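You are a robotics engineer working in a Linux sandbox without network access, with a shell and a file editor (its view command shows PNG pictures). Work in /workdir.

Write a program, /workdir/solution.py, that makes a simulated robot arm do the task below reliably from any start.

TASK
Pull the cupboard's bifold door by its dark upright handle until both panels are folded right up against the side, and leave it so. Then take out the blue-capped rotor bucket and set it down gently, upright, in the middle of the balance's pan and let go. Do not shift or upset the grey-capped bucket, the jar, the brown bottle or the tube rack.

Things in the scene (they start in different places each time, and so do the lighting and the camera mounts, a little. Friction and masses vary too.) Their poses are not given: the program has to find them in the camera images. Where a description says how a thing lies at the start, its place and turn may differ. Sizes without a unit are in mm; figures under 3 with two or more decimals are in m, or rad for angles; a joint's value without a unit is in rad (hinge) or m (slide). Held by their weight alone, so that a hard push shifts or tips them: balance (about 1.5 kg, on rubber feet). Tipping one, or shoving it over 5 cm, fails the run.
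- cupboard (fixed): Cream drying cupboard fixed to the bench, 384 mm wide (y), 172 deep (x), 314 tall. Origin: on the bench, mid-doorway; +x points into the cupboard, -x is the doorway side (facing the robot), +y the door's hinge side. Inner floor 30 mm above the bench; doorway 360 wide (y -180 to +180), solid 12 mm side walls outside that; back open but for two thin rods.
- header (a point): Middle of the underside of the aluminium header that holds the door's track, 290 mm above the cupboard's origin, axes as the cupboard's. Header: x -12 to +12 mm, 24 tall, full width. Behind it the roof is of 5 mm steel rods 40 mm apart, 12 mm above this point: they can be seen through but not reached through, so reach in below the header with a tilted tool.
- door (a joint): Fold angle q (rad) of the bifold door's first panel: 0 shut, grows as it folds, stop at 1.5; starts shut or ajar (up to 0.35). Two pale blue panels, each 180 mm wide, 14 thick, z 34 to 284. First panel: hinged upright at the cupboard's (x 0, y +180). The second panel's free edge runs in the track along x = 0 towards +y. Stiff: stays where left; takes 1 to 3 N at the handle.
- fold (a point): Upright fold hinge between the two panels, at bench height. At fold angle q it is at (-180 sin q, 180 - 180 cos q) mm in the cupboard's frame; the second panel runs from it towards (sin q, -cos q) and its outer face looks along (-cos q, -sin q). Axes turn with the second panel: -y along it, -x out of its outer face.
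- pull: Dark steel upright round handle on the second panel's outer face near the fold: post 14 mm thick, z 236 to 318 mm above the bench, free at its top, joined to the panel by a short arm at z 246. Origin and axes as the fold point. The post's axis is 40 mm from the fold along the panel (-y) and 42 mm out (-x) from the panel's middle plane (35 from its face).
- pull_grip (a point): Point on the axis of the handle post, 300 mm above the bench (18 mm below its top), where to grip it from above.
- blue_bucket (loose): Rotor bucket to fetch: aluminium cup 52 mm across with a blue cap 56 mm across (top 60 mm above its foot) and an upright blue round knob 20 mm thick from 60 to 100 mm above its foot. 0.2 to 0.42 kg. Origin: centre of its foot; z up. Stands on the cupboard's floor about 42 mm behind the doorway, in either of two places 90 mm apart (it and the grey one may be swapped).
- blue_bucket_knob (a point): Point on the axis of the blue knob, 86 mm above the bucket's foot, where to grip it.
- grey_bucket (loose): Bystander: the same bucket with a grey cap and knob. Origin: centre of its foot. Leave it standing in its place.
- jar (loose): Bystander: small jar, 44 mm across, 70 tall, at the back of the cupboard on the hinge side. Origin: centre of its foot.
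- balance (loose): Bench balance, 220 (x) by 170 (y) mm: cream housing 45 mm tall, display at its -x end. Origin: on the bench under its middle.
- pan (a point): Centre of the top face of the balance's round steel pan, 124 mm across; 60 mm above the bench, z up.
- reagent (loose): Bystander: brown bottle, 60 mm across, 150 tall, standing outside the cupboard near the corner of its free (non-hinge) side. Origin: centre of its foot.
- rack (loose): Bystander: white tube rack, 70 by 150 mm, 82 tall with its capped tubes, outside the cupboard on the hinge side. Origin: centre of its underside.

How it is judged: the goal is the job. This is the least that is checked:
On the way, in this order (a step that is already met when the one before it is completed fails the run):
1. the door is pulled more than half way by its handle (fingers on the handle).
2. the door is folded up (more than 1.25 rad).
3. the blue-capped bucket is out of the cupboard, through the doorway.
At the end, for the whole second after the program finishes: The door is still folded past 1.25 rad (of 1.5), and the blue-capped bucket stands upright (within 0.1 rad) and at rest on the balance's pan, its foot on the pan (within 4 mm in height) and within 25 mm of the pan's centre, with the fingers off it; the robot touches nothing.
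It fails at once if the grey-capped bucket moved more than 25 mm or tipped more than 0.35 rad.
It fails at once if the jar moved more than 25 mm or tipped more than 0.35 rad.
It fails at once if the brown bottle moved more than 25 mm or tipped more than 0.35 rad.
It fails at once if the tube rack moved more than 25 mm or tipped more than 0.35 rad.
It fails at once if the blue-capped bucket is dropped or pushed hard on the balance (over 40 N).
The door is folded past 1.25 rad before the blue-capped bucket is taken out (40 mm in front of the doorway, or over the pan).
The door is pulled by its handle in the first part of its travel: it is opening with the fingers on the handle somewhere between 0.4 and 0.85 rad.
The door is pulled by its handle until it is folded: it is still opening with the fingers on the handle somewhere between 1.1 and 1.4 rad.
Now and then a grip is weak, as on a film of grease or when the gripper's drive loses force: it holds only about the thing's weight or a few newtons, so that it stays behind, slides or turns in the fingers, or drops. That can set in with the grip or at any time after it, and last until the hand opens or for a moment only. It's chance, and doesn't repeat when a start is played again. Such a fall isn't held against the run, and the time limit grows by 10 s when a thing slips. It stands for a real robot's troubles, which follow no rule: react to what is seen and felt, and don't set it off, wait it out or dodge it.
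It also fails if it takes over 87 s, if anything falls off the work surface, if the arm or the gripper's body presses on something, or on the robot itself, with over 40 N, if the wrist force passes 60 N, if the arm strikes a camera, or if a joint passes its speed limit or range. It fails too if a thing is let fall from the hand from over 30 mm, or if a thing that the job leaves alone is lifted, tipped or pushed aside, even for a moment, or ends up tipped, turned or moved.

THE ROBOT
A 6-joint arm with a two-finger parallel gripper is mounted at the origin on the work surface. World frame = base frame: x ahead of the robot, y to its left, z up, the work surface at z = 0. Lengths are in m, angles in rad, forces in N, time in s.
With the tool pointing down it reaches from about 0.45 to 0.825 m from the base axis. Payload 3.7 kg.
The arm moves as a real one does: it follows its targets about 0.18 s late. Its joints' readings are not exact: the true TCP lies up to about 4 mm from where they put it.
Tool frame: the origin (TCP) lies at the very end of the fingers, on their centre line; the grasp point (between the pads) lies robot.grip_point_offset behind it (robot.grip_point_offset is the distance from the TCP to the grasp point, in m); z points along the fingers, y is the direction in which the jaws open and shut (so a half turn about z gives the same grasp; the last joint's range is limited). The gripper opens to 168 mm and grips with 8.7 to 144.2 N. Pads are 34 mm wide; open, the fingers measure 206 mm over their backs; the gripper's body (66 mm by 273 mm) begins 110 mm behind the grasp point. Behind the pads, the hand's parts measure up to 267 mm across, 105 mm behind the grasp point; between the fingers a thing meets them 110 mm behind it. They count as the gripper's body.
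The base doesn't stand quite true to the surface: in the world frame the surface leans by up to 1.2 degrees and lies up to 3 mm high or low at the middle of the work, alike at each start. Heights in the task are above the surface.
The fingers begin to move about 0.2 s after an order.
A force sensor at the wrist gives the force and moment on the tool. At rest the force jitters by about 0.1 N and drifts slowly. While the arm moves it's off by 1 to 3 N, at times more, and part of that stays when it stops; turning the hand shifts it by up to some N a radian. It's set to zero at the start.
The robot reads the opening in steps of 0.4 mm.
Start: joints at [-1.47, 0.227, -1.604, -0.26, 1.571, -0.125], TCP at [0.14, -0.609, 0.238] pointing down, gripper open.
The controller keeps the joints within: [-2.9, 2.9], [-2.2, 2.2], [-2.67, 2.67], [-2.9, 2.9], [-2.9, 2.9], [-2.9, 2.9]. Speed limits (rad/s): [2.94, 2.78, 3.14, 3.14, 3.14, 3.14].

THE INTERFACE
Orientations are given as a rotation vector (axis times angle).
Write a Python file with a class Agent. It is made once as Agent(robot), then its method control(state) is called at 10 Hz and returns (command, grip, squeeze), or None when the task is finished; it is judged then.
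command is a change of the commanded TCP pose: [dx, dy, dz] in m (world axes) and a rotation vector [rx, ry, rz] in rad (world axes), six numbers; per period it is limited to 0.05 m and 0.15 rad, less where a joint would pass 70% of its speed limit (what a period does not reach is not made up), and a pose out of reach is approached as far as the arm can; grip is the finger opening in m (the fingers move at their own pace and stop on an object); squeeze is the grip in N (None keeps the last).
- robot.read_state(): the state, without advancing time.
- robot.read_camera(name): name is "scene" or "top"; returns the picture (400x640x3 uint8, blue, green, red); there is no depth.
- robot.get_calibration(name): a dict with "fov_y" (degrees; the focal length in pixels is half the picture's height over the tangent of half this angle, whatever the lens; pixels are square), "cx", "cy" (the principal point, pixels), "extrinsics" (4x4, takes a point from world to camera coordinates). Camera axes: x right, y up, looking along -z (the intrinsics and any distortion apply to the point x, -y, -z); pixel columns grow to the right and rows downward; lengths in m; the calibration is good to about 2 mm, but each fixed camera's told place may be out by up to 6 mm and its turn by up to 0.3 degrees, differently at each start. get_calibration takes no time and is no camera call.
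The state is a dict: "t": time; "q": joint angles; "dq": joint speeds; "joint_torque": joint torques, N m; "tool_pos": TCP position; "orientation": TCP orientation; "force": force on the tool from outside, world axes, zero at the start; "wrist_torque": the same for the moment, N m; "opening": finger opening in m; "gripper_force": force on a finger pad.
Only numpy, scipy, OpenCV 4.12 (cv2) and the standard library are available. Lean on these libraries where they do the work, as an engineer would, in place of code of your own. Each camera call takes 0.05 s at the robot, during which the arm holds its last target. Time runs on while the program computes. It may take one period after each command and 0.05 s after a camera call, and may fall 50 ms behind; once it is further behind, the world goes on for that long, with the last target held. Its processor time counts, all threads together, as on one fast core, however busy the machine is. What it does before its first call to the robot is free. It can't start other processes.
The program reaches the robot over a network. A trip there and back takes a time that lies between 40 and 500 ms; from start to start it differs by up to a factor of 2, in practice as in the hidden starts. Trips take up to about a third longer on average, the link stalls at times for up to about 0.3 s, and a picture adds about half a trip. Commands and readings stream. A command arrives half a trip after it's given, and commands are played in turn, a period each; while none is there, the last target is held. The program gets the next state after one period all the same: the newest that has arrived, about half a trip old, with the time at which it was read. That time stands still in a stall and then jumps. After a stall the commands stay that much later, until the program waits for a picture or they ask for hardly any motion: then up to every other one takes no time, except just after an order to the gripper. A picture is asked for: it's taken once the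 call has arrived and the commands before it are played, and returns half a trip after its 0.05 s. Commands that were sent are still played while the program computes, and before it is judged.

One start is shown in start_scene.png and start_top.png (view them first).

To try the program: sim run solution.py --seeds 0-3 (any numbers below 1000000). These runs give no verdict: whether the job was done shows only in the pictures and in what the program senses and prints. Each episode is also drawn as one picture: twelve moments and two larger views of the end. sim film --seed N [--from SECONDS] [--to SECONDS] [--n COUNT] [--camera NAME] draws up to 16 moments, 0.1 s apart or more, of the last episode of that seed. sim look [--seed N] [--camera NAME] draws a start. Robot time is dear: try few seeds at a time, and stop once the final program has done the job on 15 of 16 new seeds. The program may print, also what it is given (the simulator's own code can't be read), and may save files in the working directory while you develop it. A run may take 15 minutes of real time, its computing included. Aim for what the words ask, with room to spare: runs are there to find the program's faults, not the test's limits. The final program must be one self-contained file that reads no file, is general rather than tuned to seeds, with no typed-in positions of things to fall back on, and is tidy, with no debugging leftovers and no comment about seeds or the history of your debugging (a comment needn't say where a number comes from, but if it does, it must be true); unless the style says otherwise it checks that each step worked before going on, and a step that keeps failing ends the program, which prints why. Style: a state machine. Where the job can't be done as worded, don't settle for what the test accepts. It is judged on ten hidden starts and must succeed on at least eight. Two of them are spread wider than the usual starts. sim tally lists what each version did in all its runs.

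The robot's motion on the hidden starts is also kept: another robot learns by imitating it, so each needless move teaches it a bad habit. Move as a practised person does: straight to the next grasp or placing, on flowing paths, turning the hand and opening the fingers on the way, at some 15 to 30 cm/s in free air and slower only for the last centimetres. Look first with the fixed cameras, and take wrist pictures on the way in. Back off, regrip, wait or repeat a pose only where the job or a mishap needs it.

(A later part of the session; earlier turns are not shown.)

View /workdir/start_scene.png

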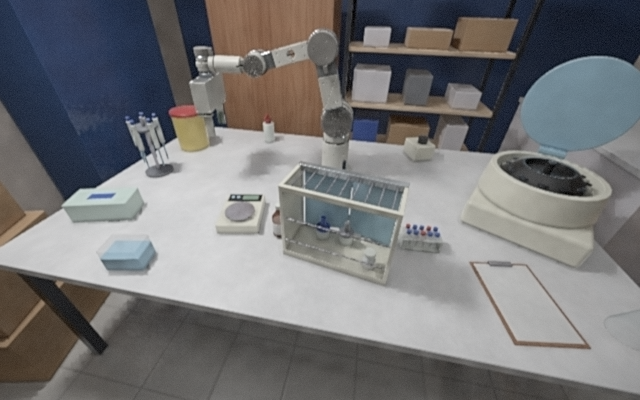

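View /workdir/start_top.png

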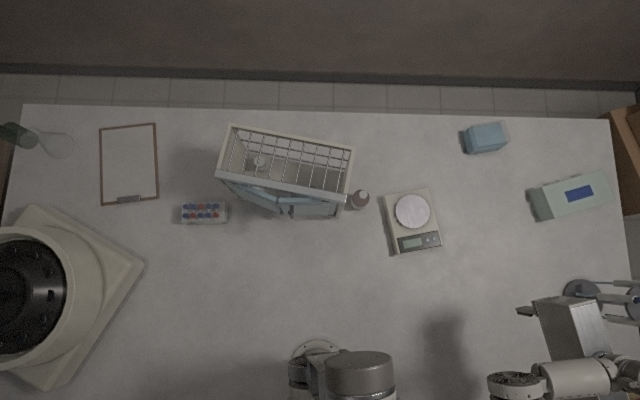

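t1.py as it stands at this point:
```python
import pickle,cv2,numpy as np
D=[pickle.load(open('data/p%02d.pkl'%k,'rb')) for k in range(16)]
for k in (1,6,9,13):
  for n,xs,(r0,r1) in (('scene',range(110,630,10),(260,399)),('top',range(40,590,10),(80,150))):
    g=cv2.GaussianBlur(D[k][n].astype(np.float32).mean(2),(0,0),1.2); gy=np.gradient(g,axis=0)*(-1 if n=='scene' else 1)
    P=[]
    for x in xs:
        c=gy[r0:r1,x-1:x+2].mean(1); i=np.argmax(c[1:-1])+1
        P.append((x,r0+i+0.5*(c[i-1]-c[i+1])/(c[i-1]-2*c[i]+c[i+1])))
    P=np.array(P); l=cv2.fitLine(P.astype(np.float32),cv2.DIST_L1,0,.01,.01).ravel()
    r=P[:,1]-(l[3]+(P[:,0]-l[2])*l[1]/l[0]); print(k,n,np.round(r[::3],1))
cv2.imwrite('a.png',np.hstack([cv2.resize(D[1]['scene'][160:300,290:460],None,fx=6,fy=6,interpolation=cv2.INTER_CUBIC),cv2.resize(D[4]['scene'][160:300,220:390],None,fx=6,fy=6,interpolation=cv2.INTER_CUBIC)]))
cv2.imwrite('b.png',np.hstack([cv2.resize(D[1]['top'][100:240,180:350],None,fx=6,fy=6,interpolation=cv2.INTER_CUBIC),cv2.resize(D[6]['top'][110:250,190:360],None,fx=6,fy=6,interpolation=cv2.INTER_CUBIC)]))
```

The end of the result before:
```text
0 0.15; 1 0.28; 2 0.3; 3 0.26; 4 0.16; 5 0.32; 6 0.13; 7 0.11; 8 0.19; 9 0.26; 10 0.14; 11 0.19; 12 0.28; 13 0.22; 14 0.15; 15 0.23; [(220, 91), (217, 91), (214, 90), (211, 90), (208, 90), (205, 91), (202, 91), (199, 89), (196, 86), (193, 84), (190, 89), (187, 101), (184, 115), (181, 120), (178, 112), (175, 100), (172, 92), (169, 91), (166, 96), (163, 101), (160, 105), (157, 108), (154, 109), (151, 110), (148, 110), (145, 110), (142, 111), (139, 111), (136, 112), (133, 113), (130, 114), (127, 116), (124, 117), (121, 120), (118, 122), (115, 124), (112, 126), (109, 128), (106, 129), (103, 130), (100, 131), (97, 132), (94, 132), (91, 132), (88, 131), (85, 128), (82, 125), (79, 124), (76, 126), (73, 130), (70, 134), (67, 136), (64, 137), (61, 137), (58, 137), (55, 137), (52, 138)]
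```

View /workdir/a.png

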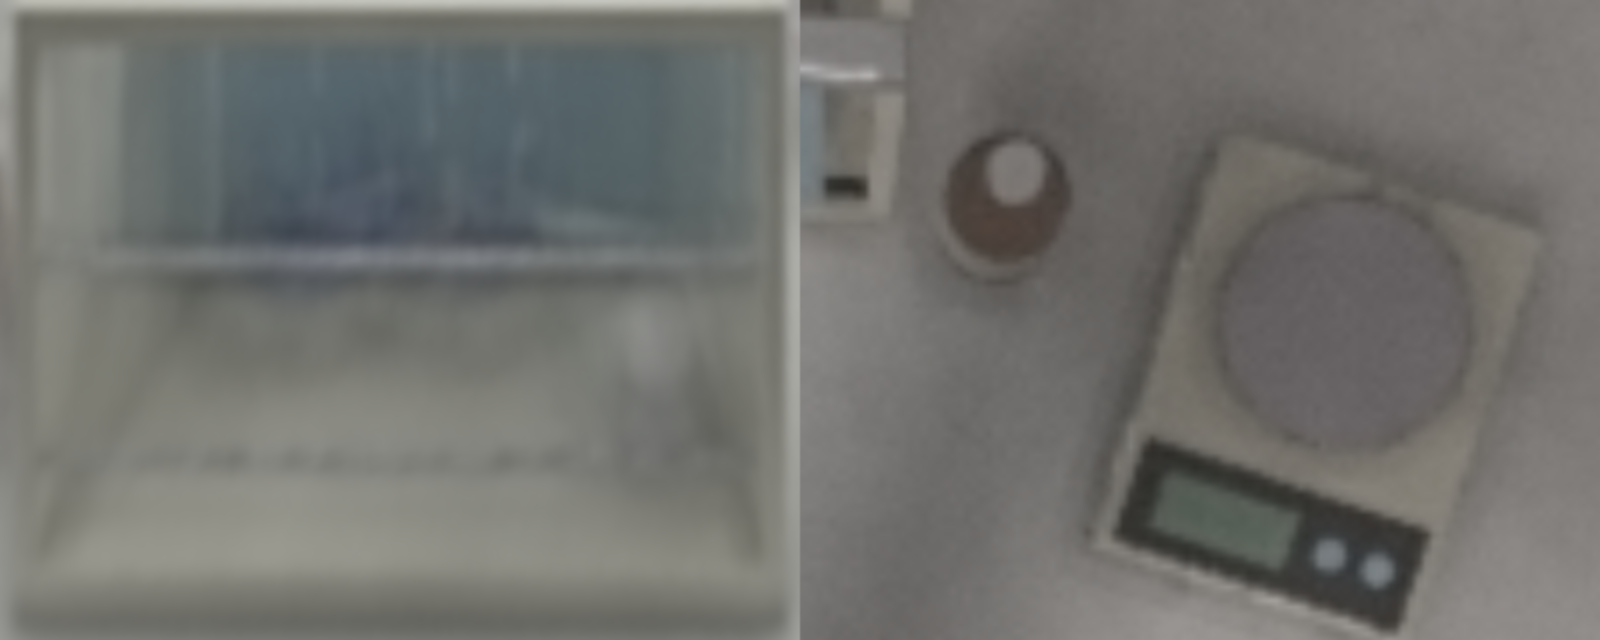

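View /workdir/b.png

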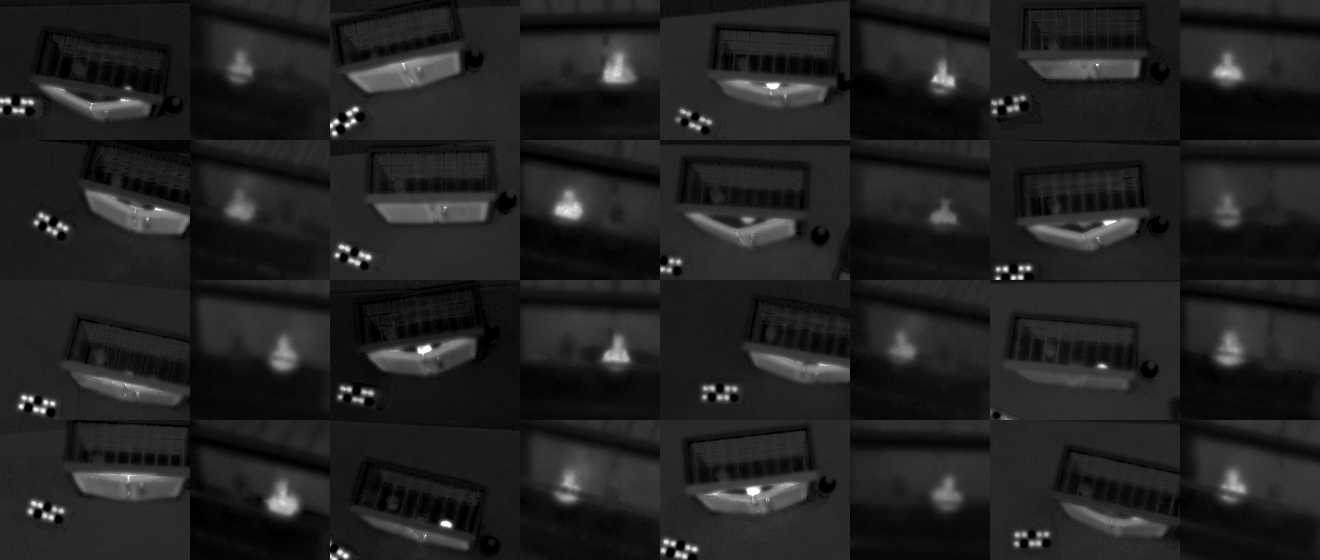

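```bash
cd /workdir; cat > part1.py <<'EOF'
"""Fold the cupboard's bifold door open, then put the blue-capped bucket on the balance.

Both fixed cameras are registered on the cupboard's edges, and everything else is found, planned
and moved in the cupboard's frame (bench at z = 0).  A hand pose is (x, y, z, yaw, tilt) of the
grasp point: the jaws stay level, and the fingers lean by `tilt` from straight down towards the
heading `yaw`.  Units are m, rad, N and s.
"""
from collections import deque, namedtuple

import cv2
import numpy as np
from scipy.interpolate import CubicSpline
from scipy.ndimage import maximum_filter
from scipy.optimize import least_squares, minimize
from scipy.spatial.transform import Rotation

cv2.setNumThreads(1)

# Sizes of the things.
FLOOR, PAN_TOP, PAN_RADIUS = 0.030, 0.060, 0.062
FRONT, BACK, INNER, OUTER, RIM = -0.012, 0.160, 0.180, 0.192, 0.311
HEADER_LOW, HEADER_TOP = 0.290, 0.314
PANEL, DOOR_STOP = 0.180, 1.5
POST_THICK, KNOB_THICK = 0.014, 0.020
BUCKET_RADIUS, BUCKET_DEPTH = 0.028, 0.042

# Sizes of the arm.
SHOULDER, SIDE_STEP, UPPER_ARM, FOREARM, WRIST_LINK, WRIST_TO_GRASP = (
    0.3096, 0.078, 0.3346, 0.3257, 0.2302, 0.3019)
JOINT_SPEEDS = np.array([2.94, 2.78, 3.14, 3.14, 3.14, 3.14])

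UP = np.array([0.0, 0.0, 1.0])


class Failure(Exception):
    """The job cannot go on; the message says why."""


# ------------------------------------------------------------------------------------ geometry

def turn_z(angle):
    c, s = np.cos(angle), np.sin(angle)
    return np.array([[c, -s, 0], [s, c, 0], [0, 0, 1]])


def heading(angle):
    return np.array([np.cos(angle), np.sin(angle), 0.0])


def wrap(angle):
    return (angle + np.pi) % (2 * np.pi) - np.pi


def line(start, end, step):
    return np.linspace(start, end, int(np.linalg.norm(np.subtract(end, start)) / step) + 2)


def circle(centre, axis, radius, count=16):
    across = np.cross(axis, [0.6, 0.8, 0.0] if abs(axis[2]) > 0.5 else UP)
    across /= np.linalg.norm(across)
    angle = np.arange(count)[:, None] * 2 * np.pi / count
    return centre + radius * (np.cos(angle) * across + np.sin(angle) * np.cross(axis, across))


def cylinder(foot, axis, radius, low, high):
    ring = circle(foot, axis, radius)
    return np.vstack([ring + low * axis, ring + high * axis])


CORNERS = np.array([[x, y, z] for x in (-1, 1) for y in (-1, 1) for z in (-1, 1)])


class Box(namedtuple("Box", "centre half axes radius", defaults=(np.eye(3), 0.0))):
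    """A box whose upright edges are rounded outwards by `radius`; a cylinder is a thin one."""

    @classmethod
    def between(cls, low, high):
        return cls(np.add(low, high) / 2, np.abs(np.subtract(high, low)) / 2)

    @classmethod
    def column(cls, place, radius, low, high):
        return cls(np.array([place[0], place[1], (low + high) / 2]),
                   np.array([0, 0, (high - low) / 2]), np.eye(3), radius)

    def corners(self):
        return self.centre + (CORNERS * (self.half + [self.radius, self.radius, 0])) @ self.axes.T

    def distance(self, points):
        """Signed distance of points from the surface."""
        d = np.abs((points - self.centre) @ self.axes) - self.half
        return corner_distance(corner_distance(d[..., 0], d[..., 1]) - self.radius, d[..., 2])

    def hides(self, points, eye):
        start, ray = (points - self.centre) @ self.axes, (eye - points) @ self.axes + 1e-12
        half = self.half + np.array([self.radius, self.radius, 0]) - 3e-4
        a, b = (-half - start) / ray, (half - start) / ray
        return np.maximum(a, b).min(-1) > np.maximum(np.minimum(a, b).max(-1), 0)


def corner_distance(a, b):
    return np.sqrt(np.maximum(a, 0) ** 2 + np.maximum(b, 0) ** 2) + np.minimum(np.maximum(a, b), 0)


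HEADER = Box.between((FRONT, -OUTER, HEADER_LOW), (-FRONT, OUTER, HEADER_TOP))
WALLS = [Box.between((FRONT, s * INNER, 0), (BACK, s * OUTER, RIM)) for s in (-1, 1)]
PLINTH = Box.between((FRONT, -INNER, 0), (BACK, INNER, FLOOR))
BACK_BAR = Box.between((0.147, -INNER, 0.293), (BACK, INNER, RIM))
BACK_RODS = [Box.between((0.150, -INNER, z - 0.005), (0.158, INNER, z + 0.005)) for z in (0.08, 0.18)]
CARCASS = [HEADER, *WALLS, PLINTH, BACK_BAR]


def handle_place(fold):
    """Foot point of the handle post's axis at a fold angle (or an array of them)."""
    s, c = np.sin(fold), np.cos(fold)
    return np.stack([-0.140 * s - 0.042 * c, PANEL - 0.220 * c - 0.042 * s, 0 * s], -1)


def door_panels(fold):
    s, c = np.sin(fold), np.cos(fold)
    half = np.array([0.007, PANEL / 2, 0.125])
    return [Box(np.array([-PANEL / 2 * s, PANEL * (1 - along * c), 0.159]), half, turn_z(turn))
            for along, turn in ((0.5, -fold), (1.5, fold))]


def support_height(place, pan):
    """Height of whatever a thing at this place would stand on."""
    if FRONT < place[0] < BACK and abs(place[1]) < INNER:
        return FLOOR
    return PAN_TOP if np.hypot(*(place[:2] - pan[:2])) < PAN_RADIUS else 0.0


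# -------------------------------------------------------------------------------------- vision

class Camera(namedtuple("Camera", "matrix rotation eye")):
    """A pinhole camera in OpenCV's convention."""

    @classmethod
    def from_calibration(cls, calibration, height):
        focal = height / 2 / np.tan(np.radians(calibration["fov_y"]) / 2)
        matrix = np.array([[focal, 0, calibration["cx"]], [0, focal, calibration["cy"]], [0, 0, 1]])
        pose = np.diag([1, -1, -1]) @ np.asarray(calibration["extrinsics"])[:3]
        return cls(matrix, pose[:, :3], -pose[:, :3].T @ pose[:, 3])

    def nudged(self, shift, turn):
        return Camera(self.matrix, self.rotation @ cv2.Rodrigues(turn)[0], self.eye + shift)

    def in_frame(self, axes, origin):
        return Camera(self.matrix, self.rotation @ axes, (self.eye - origin) @ axes)

    def project(self, points):
        pixels = (points - self.eye) @ (self.matrix @ self.rotation).T
        return pixels[..., :2] / pixels[..., 2:]

    def back_project(self, pixels, height):
        rays = np.insert(np.asarray(pixels, float), 2, 1, -1) @ np.linalg.inv(self.matrix).T @ self.rotation
        return self.eye + rays * (height - self.eye[2]) / rays[..., 2:]

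    def sees(self, points, boxes):
        return ~np.any([box.hides(points, self.eye) for box in boxes], 0)

    def plan_view(self, image, corner, axes, step, size):
        """The picture as it falls on a level plane, `step` metres to a pixel."""
        plane = np.column_stack([axes[:, 0] * step, axes[:, 1] * step, corner - self.eye])
        return cv2.warpPerspective(image, self.matrix @ self.rotation @ plane, size,
                                   flags=cv2.INTER_LINEAR | cv2.WARP_INVERSE_MAP,
                                   borderMode=cv2.BORDER_REPLICATE)


View = namedtuple("View", "camera image")


def lab(image):
    return cv2.cvtColor(np.float32(image) / 255, cv2.COLOR_BGR2Lab) * np.float32([1, 1.5, 1.5])


def colour_ratio(image, weights):
    """A mix of blue, green and red as a share of the brightness."""
    image = np.float32(image) + 8
    return image @ np.float32(weights) / image.mean(2)


def sample(image, pixels):
    return cv2.remap(image, np.float32(pixels), None, cv2.INTER_CUBIC, borderMode=cv2.BORDER_REPLICATE)


def gradients(image):
    return cv2.Sobel(image, -1, 1, 0, scale=1 / 8), cv2.Sobel(image, -1, 0, 1, scale=1 / 8)


class Patch:
    """A part of a view, on which the outlines of convex shapes can be drawn."""
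    ZOOM = 4

    def __init__(self, view, points, border):
        pixels = view.camera.project(points)
        size = np.array(view.image.shape[1::-1])
        self.camera = view.camera
        self.low = np.clip(pixels.min(0) - border, 0, size - 2).astype(int)
        high = np.clip(pixels.max(0) + border, self.low + 2, size).astype(int)
        self.image = view.image[self.low[1]:high[1], self.low[0]:high[0]]
        self.pixels = np.stack(np.meshgrid(*map(np.arange, self.low, high)), -1)

    def cover(self, shapes):
        """Share of each pixel covered by the shapes, which are given as point clouds."""
        rows, columns = self.image.shape[:2]
        canvas = np.zeros((rows * self.ZOOM, columns * self.ZOOM), np.uint8)
        for shape in shapes:
            pixels = (self.camera.project(shape) - self.low + 0.5) * self.ZOOM - 0.5
            cv2.fillConvexPoly(canvas, cv2.convexHull(np.int32(pixels * 16)), 255, cv2.LINE_8, 4)
        return np.float32(cv2.resize(canvas, (columns, rows), interpolation=cv2.INTER_AREA)) / 255


def cupboard_edges():
    """Points along the cupboard's plain edges, and the edges' directions there."""
    edges = [((x, -y, z), (x, y, z)) for x, y, z in (
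        (BACK, OUTER, RIM), (0.147, INNER, RIM), (BACK, INNER, 0.293), (BACK, OUTER, 0),
        (FRONT, OUTER, HEADER_TOP), (-FRONT, OUTER, HEADER_TOP))]
    for inner, outer in ((INNER, OUTER), (-INNER, -OUTER)):
        edges += [((-FRONT, outer, RIM), (BACK, outer, RIM)), ((-FRONT, inner, RIM), (0.147, inner, RIM)),
                  ((BACK, outer, 0), (BACK, outer, RIM)), ((FRONT, outer, 0), (FRONT, outer, HEADER_LOW)),
                  ((BACK, inner, FLOOR), (BACK, inner, 0.293)), ((FRONT, outer, 0), (BACK, outer, 0))]
    runs = [line(*edge, 0.01) for edge in edges]
    return np.vstack([run[1:-1] for run in runs]), np.vstack([np.diff(run, axis=0)[1:] for run in runs])


EDGE_POINTS, EDGE_STEPS = cupboard_edges()


def search_rim(view):
    """Rough (x, y, yaw) of the cupboard in the world, by matching the lines of its top rim."""
    step, size, middle = 0.003, (240, 320), np.array([0.65, 0.0, RIM])
    across, along = np.zeros((2, 129, 58), np.float32)
    across[:, [0, 8, 53, 57]] = 1
    along[[0, 4, 124, 128], 8:] = 2
    image = cv2.GaussianBlur(lab(view.image), (0, 0), 0.7)
    found = []
    for yaw in np.arange(-0.6, 0.61, 0.03):
        axes = turn_z(yaw)
        corner = middle - axes[:, :2] @ size * step / 2
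        gx, gy = (np.sqrt(np.einsum("ijk,ijk->ij", g, g))
                  for g in gradients(view.camera.plan_view(image, corner, axes, step, size)))
        score = (cv2.matchTemplate(np.clip(gx - gy, 0, 2), across, cv2.TM_CCORR)
                 + cv2.matchTemplate(np.clip(gy - gx, 0, 2), along, cv2.TM_CCORR))
        _, best, _, (column, row) = cv2.minMaxLoc(score)
        found.append((best, *(corner + axes[:, :2] @ [column + 4, row + 64] * step)[:2], yaw))
    return np.array(max(found)[1:])


def match_edges(camera, image, reach):
    """Nearest picture edge to each of the cupboard's edge points: pixel, normal and weight."""
    pixels = camera.project(EDGE_POINTS)
    tangent = camera.project(EDGE_POINTS + EDGE_STEPS) - pixels
    tangent /= np.linalg.norm(tangent, axis=1, keepdims=True)
    normal = tangent[:, ::-1] * [1, -1]
    offsets = np.arange(-reach - 0.75, reach + 0.76, 0.25)
    scan = pixels[:, None] + offsets[:, None] * normal[:, None]
    profile = np.mean([sample(image, scan + k * tangent[:, None]) for k in (-1, 0, 1)], 0)
    slope = np.linalg.norm(profile[:, 4:] - profile[:, :-4], axis=2)
    before, here, after, offsets = slope[:, :-2], slope[:, 1:-1], slope[:, 2:], offsets[3:-3]
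    merit = (here >= np.maximum(before, after)) * np.minimum(here, 6) * np.exp(-0.5 * (offsets / reach) ** 2)
    peak = np.arange(len(pixels)), merit.argmax(1)
    offset = offsets[peak[1]] + 0.125 * (before - after)[peak] / np.minimum((before + after - 2 * here)[peak], -1e-6)
    weight = (merit[peak] > 0) * np.clip((here[peak] - 1.2) / 2, 0, 1) * camera.sees(EDGE_POINTS, CARCASS)
    return pixels + np.clip(offset, -reach, reach)[:, None] * normal, normal, weight


def find_cupboard(views):
    """The cupboard's axes and origin in the world, and both cameras in the cupboard's frame.

    The fit also frees the bench's lean and height and the cameras' mounts, each held to its
    expected spread, so that the errors of the two calibrations average out.
    """
    spread = np.r_[0.01, 0.01, 0.002, ([0.003] * 3 + [0.002] * 3) * 2]
    images = [lab(view.image) for view in views]

    def unpack(x):
        slack = x[3:] * spread
        axes = cv2.Rodrigues(np.r_[slack[:2], 0])[0] @ turn_z(x[2])
        origin = np.array([x[0], x[1], slack[2] + slack[0] * x[1]])
        return axes, origin, [view.camera.nudged(mount[:3], mount[3:]).in_frame(axes, origin)
                              for view, mount in zip(views, slack[3:].reshape(2, 6))]

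    def misfit(camera, match):
        pixels, normal, weight = match
        return np.einsum("ij,ij->i", camera.project(EDGE_POINTS) - pixels, normal) * weight

    def fit_alone(index, place):
        def camera_at(p):
            return views[index].camera.in_frame(turn_z(p[2]), np.r_[p[:2], 0])
        for reach in (3, 3, 2, 2):
            match = match_edges(camera_at(place), images[index], reach)
            place = least_squares(lambda p: misfit(camera_at(p), match), place,
                                  loss="cauchy", f_scale=0.7, max_nfev=6).x
        return place, match

    def softened(error):
        return error / (1 + (error / 0.4) ** 2) ** 0.25

    def residuals(x):
        return np.concatenate([*(softened(misfit(*pair)) for pair in zip(unpack(x)[2], matches)), x[3:]])

    places, matches = zip(*(fit_alone(index, search_rim(view)) for index, view in enumerate(views)))
    if np.abs((places[0] - places[1]) * [1, 1, 0.3]).max() > 0.04:
        return None
    x = np.r_[places[0], np.zeros(15)]
    for reach in (2, 1.5, 1.5):
        x = least_squares(residuals, x, x_scale="jac", max_nfev=6).x
        matches = [match_edges(camera, image, reach) for camera, image in zip(unpack(x)[2], images)]
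    for camera, match in zip(unpack(x)[2], matches):
        if np.sum((match[2] > 0.5) & (np.abs(misfit(camera, match)) < 0.6)) < 100:
            return None
    return unpack(x)


def find_fold(views, arm):
    """The door's fold angle, from the pale blue outline of its panels and its dark handle."""
    sweep = np.vstack([box.corners() for fold in (0, 0.7, DOOR_STOP) for box in door_panels(fold)])
    top, scene = (Patch(view, sweep, 16) for view in views)
    blue = colour_ratio(top.image, [0.5, 0.5, -1])
    blue -= np.median(blue)
    panel = np.clip(blue / max(np.percentile(blue, 97), 0.08), 0, 1) - 0.5
    panel *= 1 - top.cover([box.corners() for box in (HEADER, *arm)])
    darkness = [np.clip(cv2.morphologyEx(np.log(np.float32(patch.image).mean(2) + 8), cv2.MORPH_BLACKHAT,
                                         np.ones((9, 9))), 0, 0.8) - 0.3 for patch in (top, scene)]
    darkness[1] *= 1 - scene.cover([np.vstack([box.corners() for box in CARCASS])])

    def score(fold):
        post = [cylinder(handle_place(fold), UP, POST_THICK / 2, 0.26, 0.318)]
        return (np.sum(panel * top.cover([box.corners() for box in door_panels(fold)]))
                + 6 * np.sum(darkness[0] * top.cover(post)) + 12 * np.sum(darkness[1] * scene.cover(post)))

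    fold = max(np.linspace(0, DOOR_STOP, 38), key=score)
    fold = max(np.clip(fold + np.linspace(-0.04, 0.04, 17), 0, DOOR_STOP), key=score)
    return float(fold) if score(fold) > 30 else None


def find_balance(view):
    """Centre of the pan and the balance's yaw: a ring of the pan's size with a dark display beside it."""
    step, size, corner = 0.003, (300, 480), np.array([-0.55, -0.85, PAN_TOP])
    plan = view.camera.plan_view(cv2.GaussianBlur(lab(view.image), (0, 0), 0.7), corner, np.eye(3), step, size)
    gx, gy = gradients(plan)
    slant = np.sum((gx + 1j * gy) ** 2, 2)
    slant /= np.abs(slant) + 1
    ring = np.add.outer(1j * np.arange(-24, 25), np.arange(-24, 25)) + 1e-6
    ring = (ring / np.abs(ring)) ** 2 * np.exp(-0.5 * (np.abs(ring) - PAN_RADIUS / step) ** 2)
    ring /= np.abs(ring).sum()
    score = sum(cv2.filter2D(np.float32(part(slant)), -1, np.float32(part(ring))) for part in (np.real, np.imag))
    peaks = np.argwhere((score == maximum_filter(score, 15)) & (score > 0.2))

    bezel = np.vstack([line((x, -0.068, 0), (x, 0.068, 0), 0.008) for x in (-0.136, -0.094)])
    housing = np.vstack([line((-0.078, -0.07, 0), (-0.078, 0.07, 0), 0.008),
                         line((-0.07, 0.075, 0), (0.05, 0.075, 0), 0.015),
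                         line((-0.07, -0.075, 0), (0.05, -0.075, 0), 0.015)])
    yaws = np.arange(-np.pi, np.pi, 0.04)
    turns = np.array([turn_z(yaw).T for yaw in yaws])
    grey = np.float32(view.image).mean(2) + 4
    found = []
    for row, column in peaks:
        pan = corner + [column * step, row * step, 0]
        dark, light = (sample(grey, view.camera.project(pan - 0.015 * UP + points @ turns))
                       for points in (bezel, housing))
        contrast = 1 - dark.mean(1) / np.percentile(light, 25, axis=1)
        if contrast.max() > 0.2:
            found.append((score[row, column] * contrast.max(), pan, yaws[contrast.argmax()]))
    return max(found, key=lambda entry: entry[0])[1:] if found else None


def find_bottle(views):
    """Foot of the brown bottle: where, round the cupboard's free corner, both views look most brown."""
    places = np.mgrid[-0.16:0.16:0.005, -0.38:-0.215:0.005, 0:1].reshape(3, -1).T
    shoulder = np.vstack([circle(z * UP, UP, radius, 8) for z, radius in ((0.09, 0.022), (0.11, 0.02))])
    points = places[:, None] + shoulder
    score = 0
    for camera, image in views:
        brown = colour_ratio(image, [0, -1, 1])
        pixels = camera.project(points)
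        brown = sample(brown, pixels)
        score = score + np.mean(np.clip(brown - np.median(brown), 0, 0.2) * camera.sees(points, CARCASS), 1)
    return places[score.argmax()] if score.max() > 0.03 else None


class Bucket(namedtuple("Bucket", "foot axis")):
    @property
    def upright(self):
        return self.axis[2] > 0.9

    def blue_parts(self):
        return [cylinder(self.foot, self.axis, BUCKET_RADIUS, 0.050, 0.060),
                cylinder(self.foot, self.axis, KNOB_THICK / 2, 0.060, 0.100)]


def blueness(image):
    """High on the bucket's deep blue, near zero on greys and on the door's pale blue."""
    return colour_ratio(image, [1, -1.5, 0.5])


class BlueMatch:
    """Scores how well a bucket near a given point explains the deep blue in the views."""

    def __init__(self, views, near, screens):
        self.patches = []
        for view in views:
            patch = Patch(view, near + CORNERS * 0.045, 4)
            blue = blueness(patch.image)
            clear = patch.camera.sees(patch.camera.back_project(patch.pixels, near[2] + 0.005), screens)
            self.patches.append((patch, blue - np.median(blue), np.float32(clear)))

    def __call__(self, bucket):
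        shapes, total = bucket.blue_parts(), 0.0
        for patch, blue, clear in self.patches:
            model = cv2.GaussianBlur(patch.cover(shapes), (0, 0), 1.0)
            overlap, energy = np.sum(clear * model * blue), np.sum(clear * model * model) + 1e-6
            level = np.clip(overlap / energy, 0.2, 1.2)
            total += (2 * overlap - level * energy) * np.sqrt(level)
        return total


def polish(score, start, steps):
    """The best score near `start`, and where it is."""
    simplex = start + np.vstack([np.zeros(len(steps)), np.diag(steps)])
    result = minimize(lambda x: -score(x), start, method="Nelder-Mead",
                      options=dict(initial_simplex=simplex, maxfev=25 * len(steps)))
    return -result.fun, result.x


def find_bucket(views, screens, pan, near, reach, may_lie):
    """The blue bucket within `reach` of `near`, standing or (if `may_lie`) on its side."""
    found = []
    for camera, image in views:
        blue = cv2.GaussianBlur(blueness(image), (0, 0), 3)
        peaks = np.argwhere((blue == maximum_filter(blue, 15)) & (blue > 0.1))
        peaks = peaks[np.argsort(-blue[tuple(peaks.T)])][:, ::-1]
        peaks = peaks[np.linalg.norm((camera.back_project(peaks, 0.08) - near)[:, :2], axis=1) < reach]
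        for peak in peaks[:2]:
            base = support_height(camera.back_project(peak, 0.09), pan)
            cap = camera.back_project(peak, base + 0.06)
            match = BlueMatch(views, cap, screens)

            def standing(x):
                return Bucket(np.r_[x, support_height(x, pan)], UP)

            def lying(x):
                axis = heading(x[2])
                return Bucket(np.r_[x[:2], support_height(x, pan) + BUCKET_RADIUS] - 0.06 * axis, axis)

            score, x = polish(lambda x: match(standing(x)), cap[:2], [0.006, 0.006])
            found.append((score, standing(x)))
            if may_lie:
                cap = camera.back_project(peak, base + BUCKET_RADIUS)
                match = BlueMatch(views, cap, screens)
                start = max((np.r_[cap[:2], a] for a in np.arange(12) * np.pi / 6), key=lambda x: match(lying(x)))
                score, x = polish(lambda x: match(lying(x)), start, [0.006, 0.006, 0.2])
                found.append((score, lying(x)))
    score, bucket = max(found, key=lambda entry: entry[0], default=(0, None))
    return bucket if score > 4 else None

EOF
cat > t6.py <<'EOF'
import pickle,time,glob
exec(open('part1.py').read().replace("    return bucket if score > 4","    print('[%.1f]'%score,end='');return bucket if score > 4").replace("    return float(fold) if","    print('[%.0f]'%score(fold),end='');return float(fold) if"))
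np.set_printoptions(precision=3,suppress=True,linewidth=200)
g,tb,X=pickle.load(open('fit1.pkl','rb'))
out=[];T=[]
for k in range(16):
    d=pickle.load(open('data/p%02d.pkl'%k,'rb')); t=[time.process_time()]
    V=[View(Camera.from_calibration(d[n+'_cal'],400),d[n]) for n in ('top','scene')]
    A,o,cams=find_cupboard(V); t.append(time.process_time())
    V=[View(c,v.image) for c,v in zip(cams,V)]
    f=find_fold(V,[]); t.append(time.process_time())
    pan,yaw=find_balance(V[0]); t.append(time.process_time())
    b=find_bottle(V); t.append(time.process_time())
    bk=find_bucket(V,CARCASS+BACK_RODS+door_panels(f),pan,np.array([.042,0,0]),.17,False); t.append(time.process_time())
    print(k,(o[:2]-X[k,:2])*1000,round((o[2]-tb[2]-tb[1]*o[1])*1000,1),A[2,:2]@turn_z(X[k,2]).T[:2,:2],round(f,3),pan[:2],round(yaw,2),b[:2],bk.foot,np.diff(t).round(2))
    out.append((A,o,f,pan,yaw,b,bk.foot))
    row=[]
    for v in V:
        o0=(v.camera.project(np.array([0,-.15,.15]))-[130,70]).astype(int); im=cv2.resize(v.image[o0[1]:o0[1]+140,o0[0]:o0[0]+260],None,fx=3.5,fy=3.5,interpolation=cv2.INTER_CUBIC)
        for s in [p.corners() for p in door_panels(f)]+bk.blue_parts()+[cylinder(handle_place(f),UP,.007,.236,.318),cylinder(b,UP,.03,0,.11),circle(pan,UP,.062),Box(pan-.04*heading(yaw)-.0375*UP,np.array([.11,.085,.0225]),turn_z(yaw)).corners()]:
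            cv2.polylines(im,[cv2.convexHull(np.int32((v.camera.project(s)-o0+.5)*3.5))],True,(0,0,255))
        row.append(im)
    T.append(np.hstack(row))
pickle.dump(out,open('sites.pkl','wb'))
cv2.imwrite('a.png',np.vstack([T[i] for i in (0,8,11,13)]))
EOF
OMP_NUM_THREADS=1 python3 t6.py
```

View /workdir/a.png

```text
[467][10.0]0 [-0.206 -0.438] 4.3 [-0.003  0.013] 0.248 [-0.025 -0.496] -0.14 [ 0.04  -0.245] [ 0.04  -0.076  0.03 ] [0.69 0.06 0.07 0.06 0.05]
[850][33.0]1 [-0.013  0.497] 1.6 [-0.001  0.014] 0.081 [-0.319 -0.625] -0.5 [ 0.02  -0.235] [0.033 0.018 0.03 ] [0.58 0.05 0.1  0.07 0.06]
[447][20.2]2 [ 0.069 -0.07 ] 2.4 [-0.004  0.012] 0.112 [ 0.056 -0.454] 0.1 [ 0.06 -0.24] [0.04  0.014 0.03 ] [0.52 0.04 0.07 0.06 0.08]
[759][21.4]3 [-0.213 -2.71 ] 2.0 [-0.002  0.008] 0.026 [-0.118 -0.562] 0.18 [ 0.005 -0.255] [ 0.038 -0.075  0.03 ] [0.48 0.03 0.07 0.06 0.06]
[769][14.4]4 [-0.348 -0.1  ] 2.5 [-0.002  0.015] 0.182 [-0.046 -0.445] 0.38 [ 0.03 -0.25] [ 0.037 -0.076  0.03 ] [0.57 0.04 0.08 0.06 0.05]
[854][35.1]5 [ 0.865 -0.766] 2.6 [0.001 0.013] 0.015 [-0.151 -0.427] -0.14 [ 0.055 -0.26 ] [ 0.033 -0.077  0.03 ] [0.58 0.05 0.09 0.07 0.06]
[521][9.6]6 [ 0.62  -1.765] 2.5 [-0.     0.011] 0.309 [ 0.278 -0.76 ] -3.1 [-0.01  -0.245] [0.043 0.011 0.03 ] [0.46 0.03 0.07 0.06 0.05]
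[474][8.5]7 [-0.539 -0.972] 2.1 [-0.003  0.011] 0.269 [-0.166 -0.463] -0.46 [ 0.01 -0.25] [ 0.038 -0.078  0.03 ] [0.48 0.04 0.08 0.06 0.05]
[475][12.2]8 [ 0.55  -0.423] 3.2 [0.    0.013] 0.066 [-0.043 -0.418] -0.18 [ 0.035 -0.26 ] [0.037 0.013 0.03 ] [0.57 0.04 0.07 0.06 0.05]
[578][30.3]9 [ 0.896 -1.48 ] 2.3 [0.    0.011] 0.183 [-0.319 -0.496] 0.02 [ 0.07 -0.24] [0.039 0.015 0.03 ] [0.5  0.04 0.07 0.07 0.09]
[518][10.3]10 [1.823 1.744] 2.4 [0.001 0.018] 0.132 [-0.139 -0.364] 0.3 [-0.005 -0.235] [ 0.032 -0.078  0.03 ] [0.58 0.05 0.09 0.07 0.06]
[203][13.8]11 [ 1.132 -2.261] 2.0 [0.002 0.008] 0.01 [-0.091 -0.424] 0.22 [ 0.07  -0.245] [ 0.041 -0.073  0.03 ] [0.58 0.05 0.08 0.06 0.06]
[650][38.2]12 [-0.061  1.214] 1.6 [-0.003  0.016] 0.086 [-0.241 -0.391] 0.3 [ 0.055 -0.235] [0.041 0.01  0.03 ] [0.53 0.04 0.07 0.06 0.05]
[412][24.5]13 [-0.055 -1.278] 1.8 [0.   0.01] 0.051 [ 0.026 -0.502] -0.1 [ 0.025 -0.25 ] [ 0.045 -0.078  0.03 ] [0.42 0.05 0.07 0.05 0.06]
[515][22.4]14 [-0.845  0.156] 2.9 [-0.003  0.015] 0.187 [-0.07  -0.433] 0.02 [ 0.03 -0.25] [0.039 0.015 0.03 ] [0.46 0.05 0.07 0.05 0.07]
[485][14.9]15 [0.833 0.39 ] 1.8 [-0.003  0.011] 0.167 [-0.043 -0.445] 0.34 [-0.01 -0.38] [ 0.034 -0.075  0.03 ] [0.41 0.03 0.06 0.05 0.04]
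```

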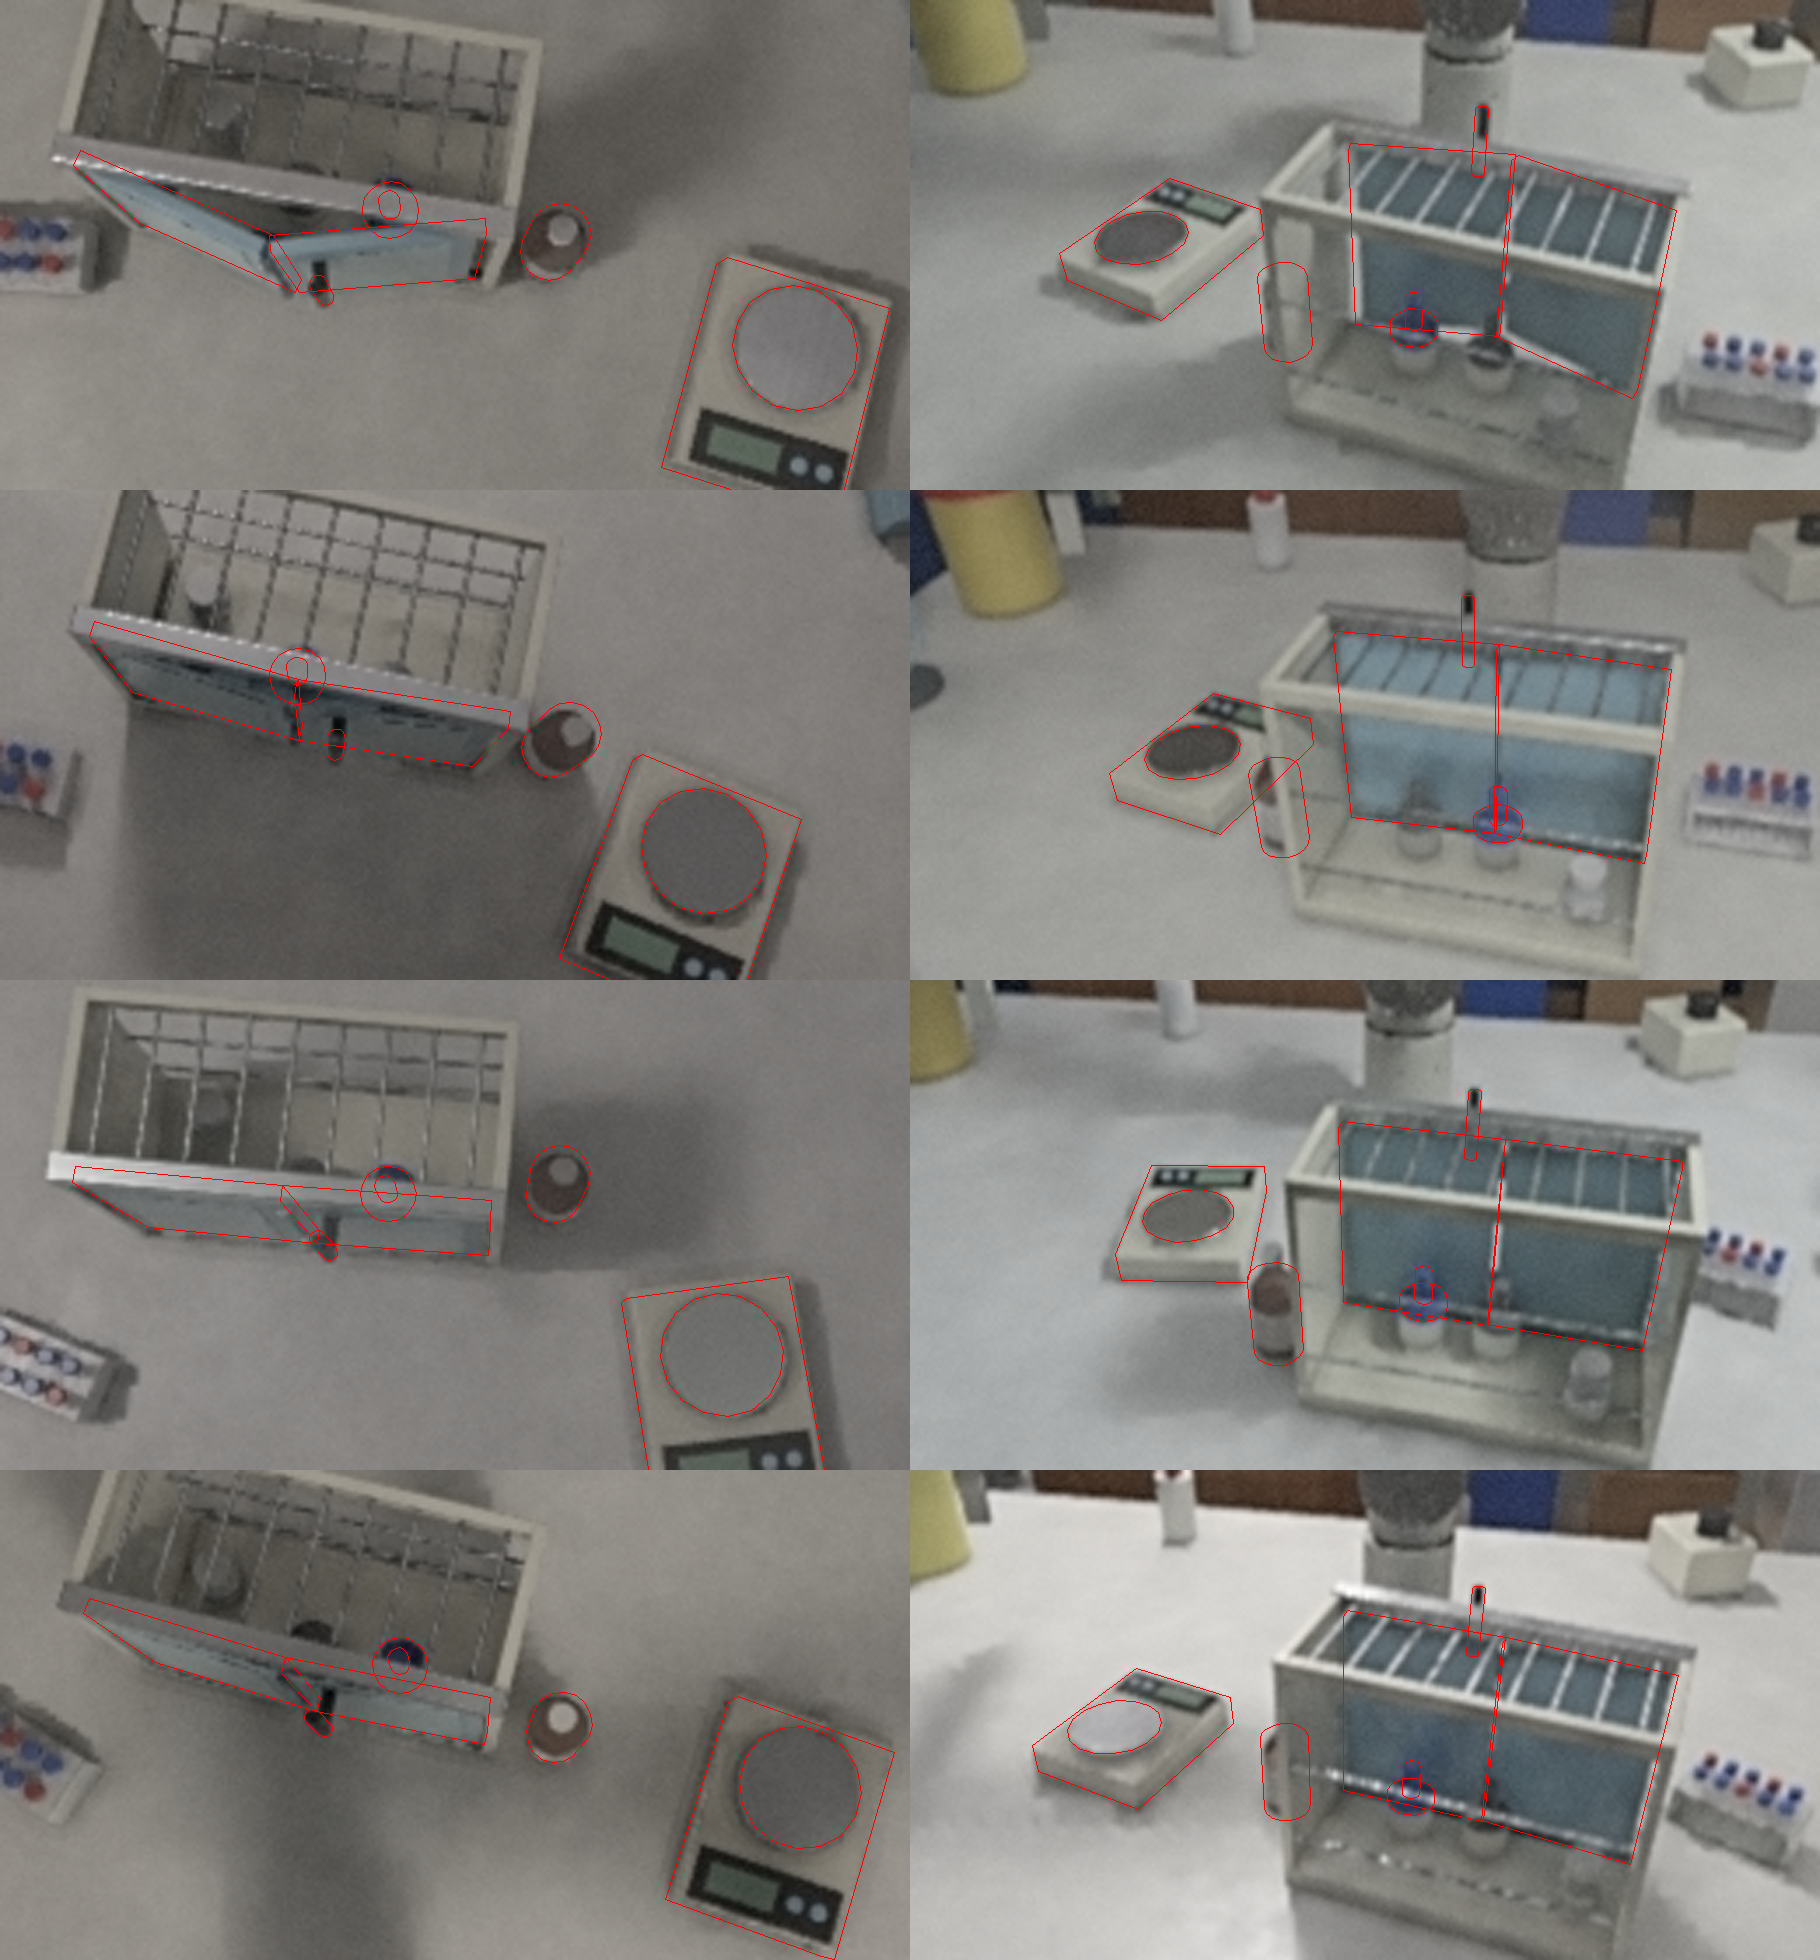

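```bash
cd /workdir; python3 - <<'EOF'
s=open('part1.py').read()
s=s.replace('''    grey = np.float32(view.image).mean(2) + 4
''','''    screen = np.vstack([line((x, -0.002, 0), (x, 0.052, 0), 0.008) for x in (-0.120, -0.110)])
    grey, green = np.float32(view.image).mean(2) + 4, colour_ratio(view.image, [0, 1, -1])
''')
s=s.replace('''        dark, light = (sample(grey, view.camera.project(pan - 0.015 * UP + points @ turns))
                       for points in (bezel, housing))
        contrast = 1 - dark.mean(1) / np.percentile(light, 25, axis=1)
        if contrast.max() > 0.2:
            found.append((score[row, column] * contrast.max(), pan, yaws[contrast.argmax()]))
''','''        dark, light, glow, tint = (sample(image, view.camera.project(pan - 0.015 * UP + points @ turns))
                                   for image, points in ((grey, bezel), (grey, housing),
                                                         (green, screen), (green, housing)))
        display = np.minimum(1 - dark.mean(1) / np.percentile(light, 25, axis=1),
                             4 * (glow.mean(1) - tint.mean(1)))
        if display.max() > 0.12:
            found.append((score[row, column] * display.max(), pan, yaws[display.argmax()]))
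''')
s=s.replace("colour_ratio(image, [0, -1, 1])\n        pixels = camera.project(points)\n        brown = sample(brown, pixels)","sample(colour_ratio(image, [0.4, -1.4, 1]), camera.project(points))")
s=s.replace("score.max() > 0.03","score.max() > 0.012")
s=s.replace("np.r_[0.01, 0.01, 0.002,","np.r_[0.012, 0.012, 0.003,")
open('part1.py','w').write(s)
EOF
cat > t7.py <<'EOF'
import pickle,time,glob
src=open('part1.py').read().replace("    return places[score","    print('bottle %.3f %.3f'%(score.max(),score[np.linalg.norm(places-places[score.argmax()],axis=1)>.05].max()),end=' ');return places[score").replace("    return max(found, key=lambda entry: entry[0])[1:]","    print('pan',np.round(sorted([f[0] for f in found])[::-1],2),score.max().round(2),end=' ');return max(found, key=lambda entry: entry[0])[1:]").replace("return bucket if score > 4","return score,bucket if score > 4").replace("0.050, 0.060","CL, 0.060")
exec(src)
np.set_printoptions(precision=3,suppress=True,linewidth=200)
S=[];out=[]
for k in range(16):
    d=pickle.load(open('data/p%02d.pkl'%k,'rb'))
    V=[View(Camera.from_calibration(d[n+'_cal'],400),d[n]) for n in ('top','scene')]
    A,o,cams=find_cupboard(V)
    V=[View(c,v.image) for c,v in zip(cams,V)]
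    f=find_fold(V,[])
    pan,yaw=find_balance(V[0]); b=find_bottle(V); r=[]
    for CL in (.055,.052,.050,.048,.046,.043):
        sc,bk=find_bucket(V,CARCASS+BACK_RODS+door_panels(f),pan,np.array([.042,0,0]),.17,False); r.append((sc,bk.foot[0]))
    S.append(r); print(k,pan,round(yaw,2),b,A@pan+o); out.append((A,o,f,pan,yaw,b,bk.foot))
S=np.array(S); print((S[...,0]/S[:,2:3,0]).mean(0),S[...,1].mean(0)*1000,S[...,1].std(0)*1000)
pickle.dump(out,open('sites.pkl','wb'))
EOF
OMP_NUM_THREADS=1 python3 t7.py
```

```text
pan [0.36 0.04] 0.74 bottle 0.070 0.022 0 [-0.025 -0.496  0.06 ] -0.14 [ 0.04  -0.245  0.   ] [ 0.417 -0.383  0.056]
pan [0.31] 0.77 bottle 0.168 0.044 1 [-0.319 -0.628  0.06 ] -0.42 [ 0.02  -0.235  0.   ] [ 0.444 -0.491  0.049]
pan [0.31 0.05 0.04] 0.69 bottle 0.116 0.032 2 [ 0.056 -0.454  0.06 ] 0.1 [ 0.06 -0.24  0.  ] [ 0.559 -0.402  0.053]
pan [0.44 0.13 0.09 0.08 0.08 0.07 0.05] 0.78 bottle 0.175 0.059 3 [-0.118 -0.565  0.06 ] 0.14 [ 0.005 -0.255  0.   ] [ 0.529 -0.425  0.055]
pan [0.44 0.05 0.04 0.02] 0.74 bottle 0.048 0.032 4 [-0.046 -0.445  0.06 ] 0.38 [ 0.035 -0.26   0.   ] [ 0.516 -0.428  0.052]
pan [0.37] 0.81 bottle 0.138 0.093 5 [-0.151 -0.427  0.06 ] -0.14 [ 0.05  -0.255  0.   ] [ 0.451 -0.328  0.054]
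pan [] 0.66 
Traceback (most recent call last):
  File "/workdir/t7.py", line 12, in <module>
    pan,yaw=find_balance(V[0]); b=find_bottle(V); r=[]
    ^^^^^^^
TypeError: cannot unpack non-iterable NoneType object
```

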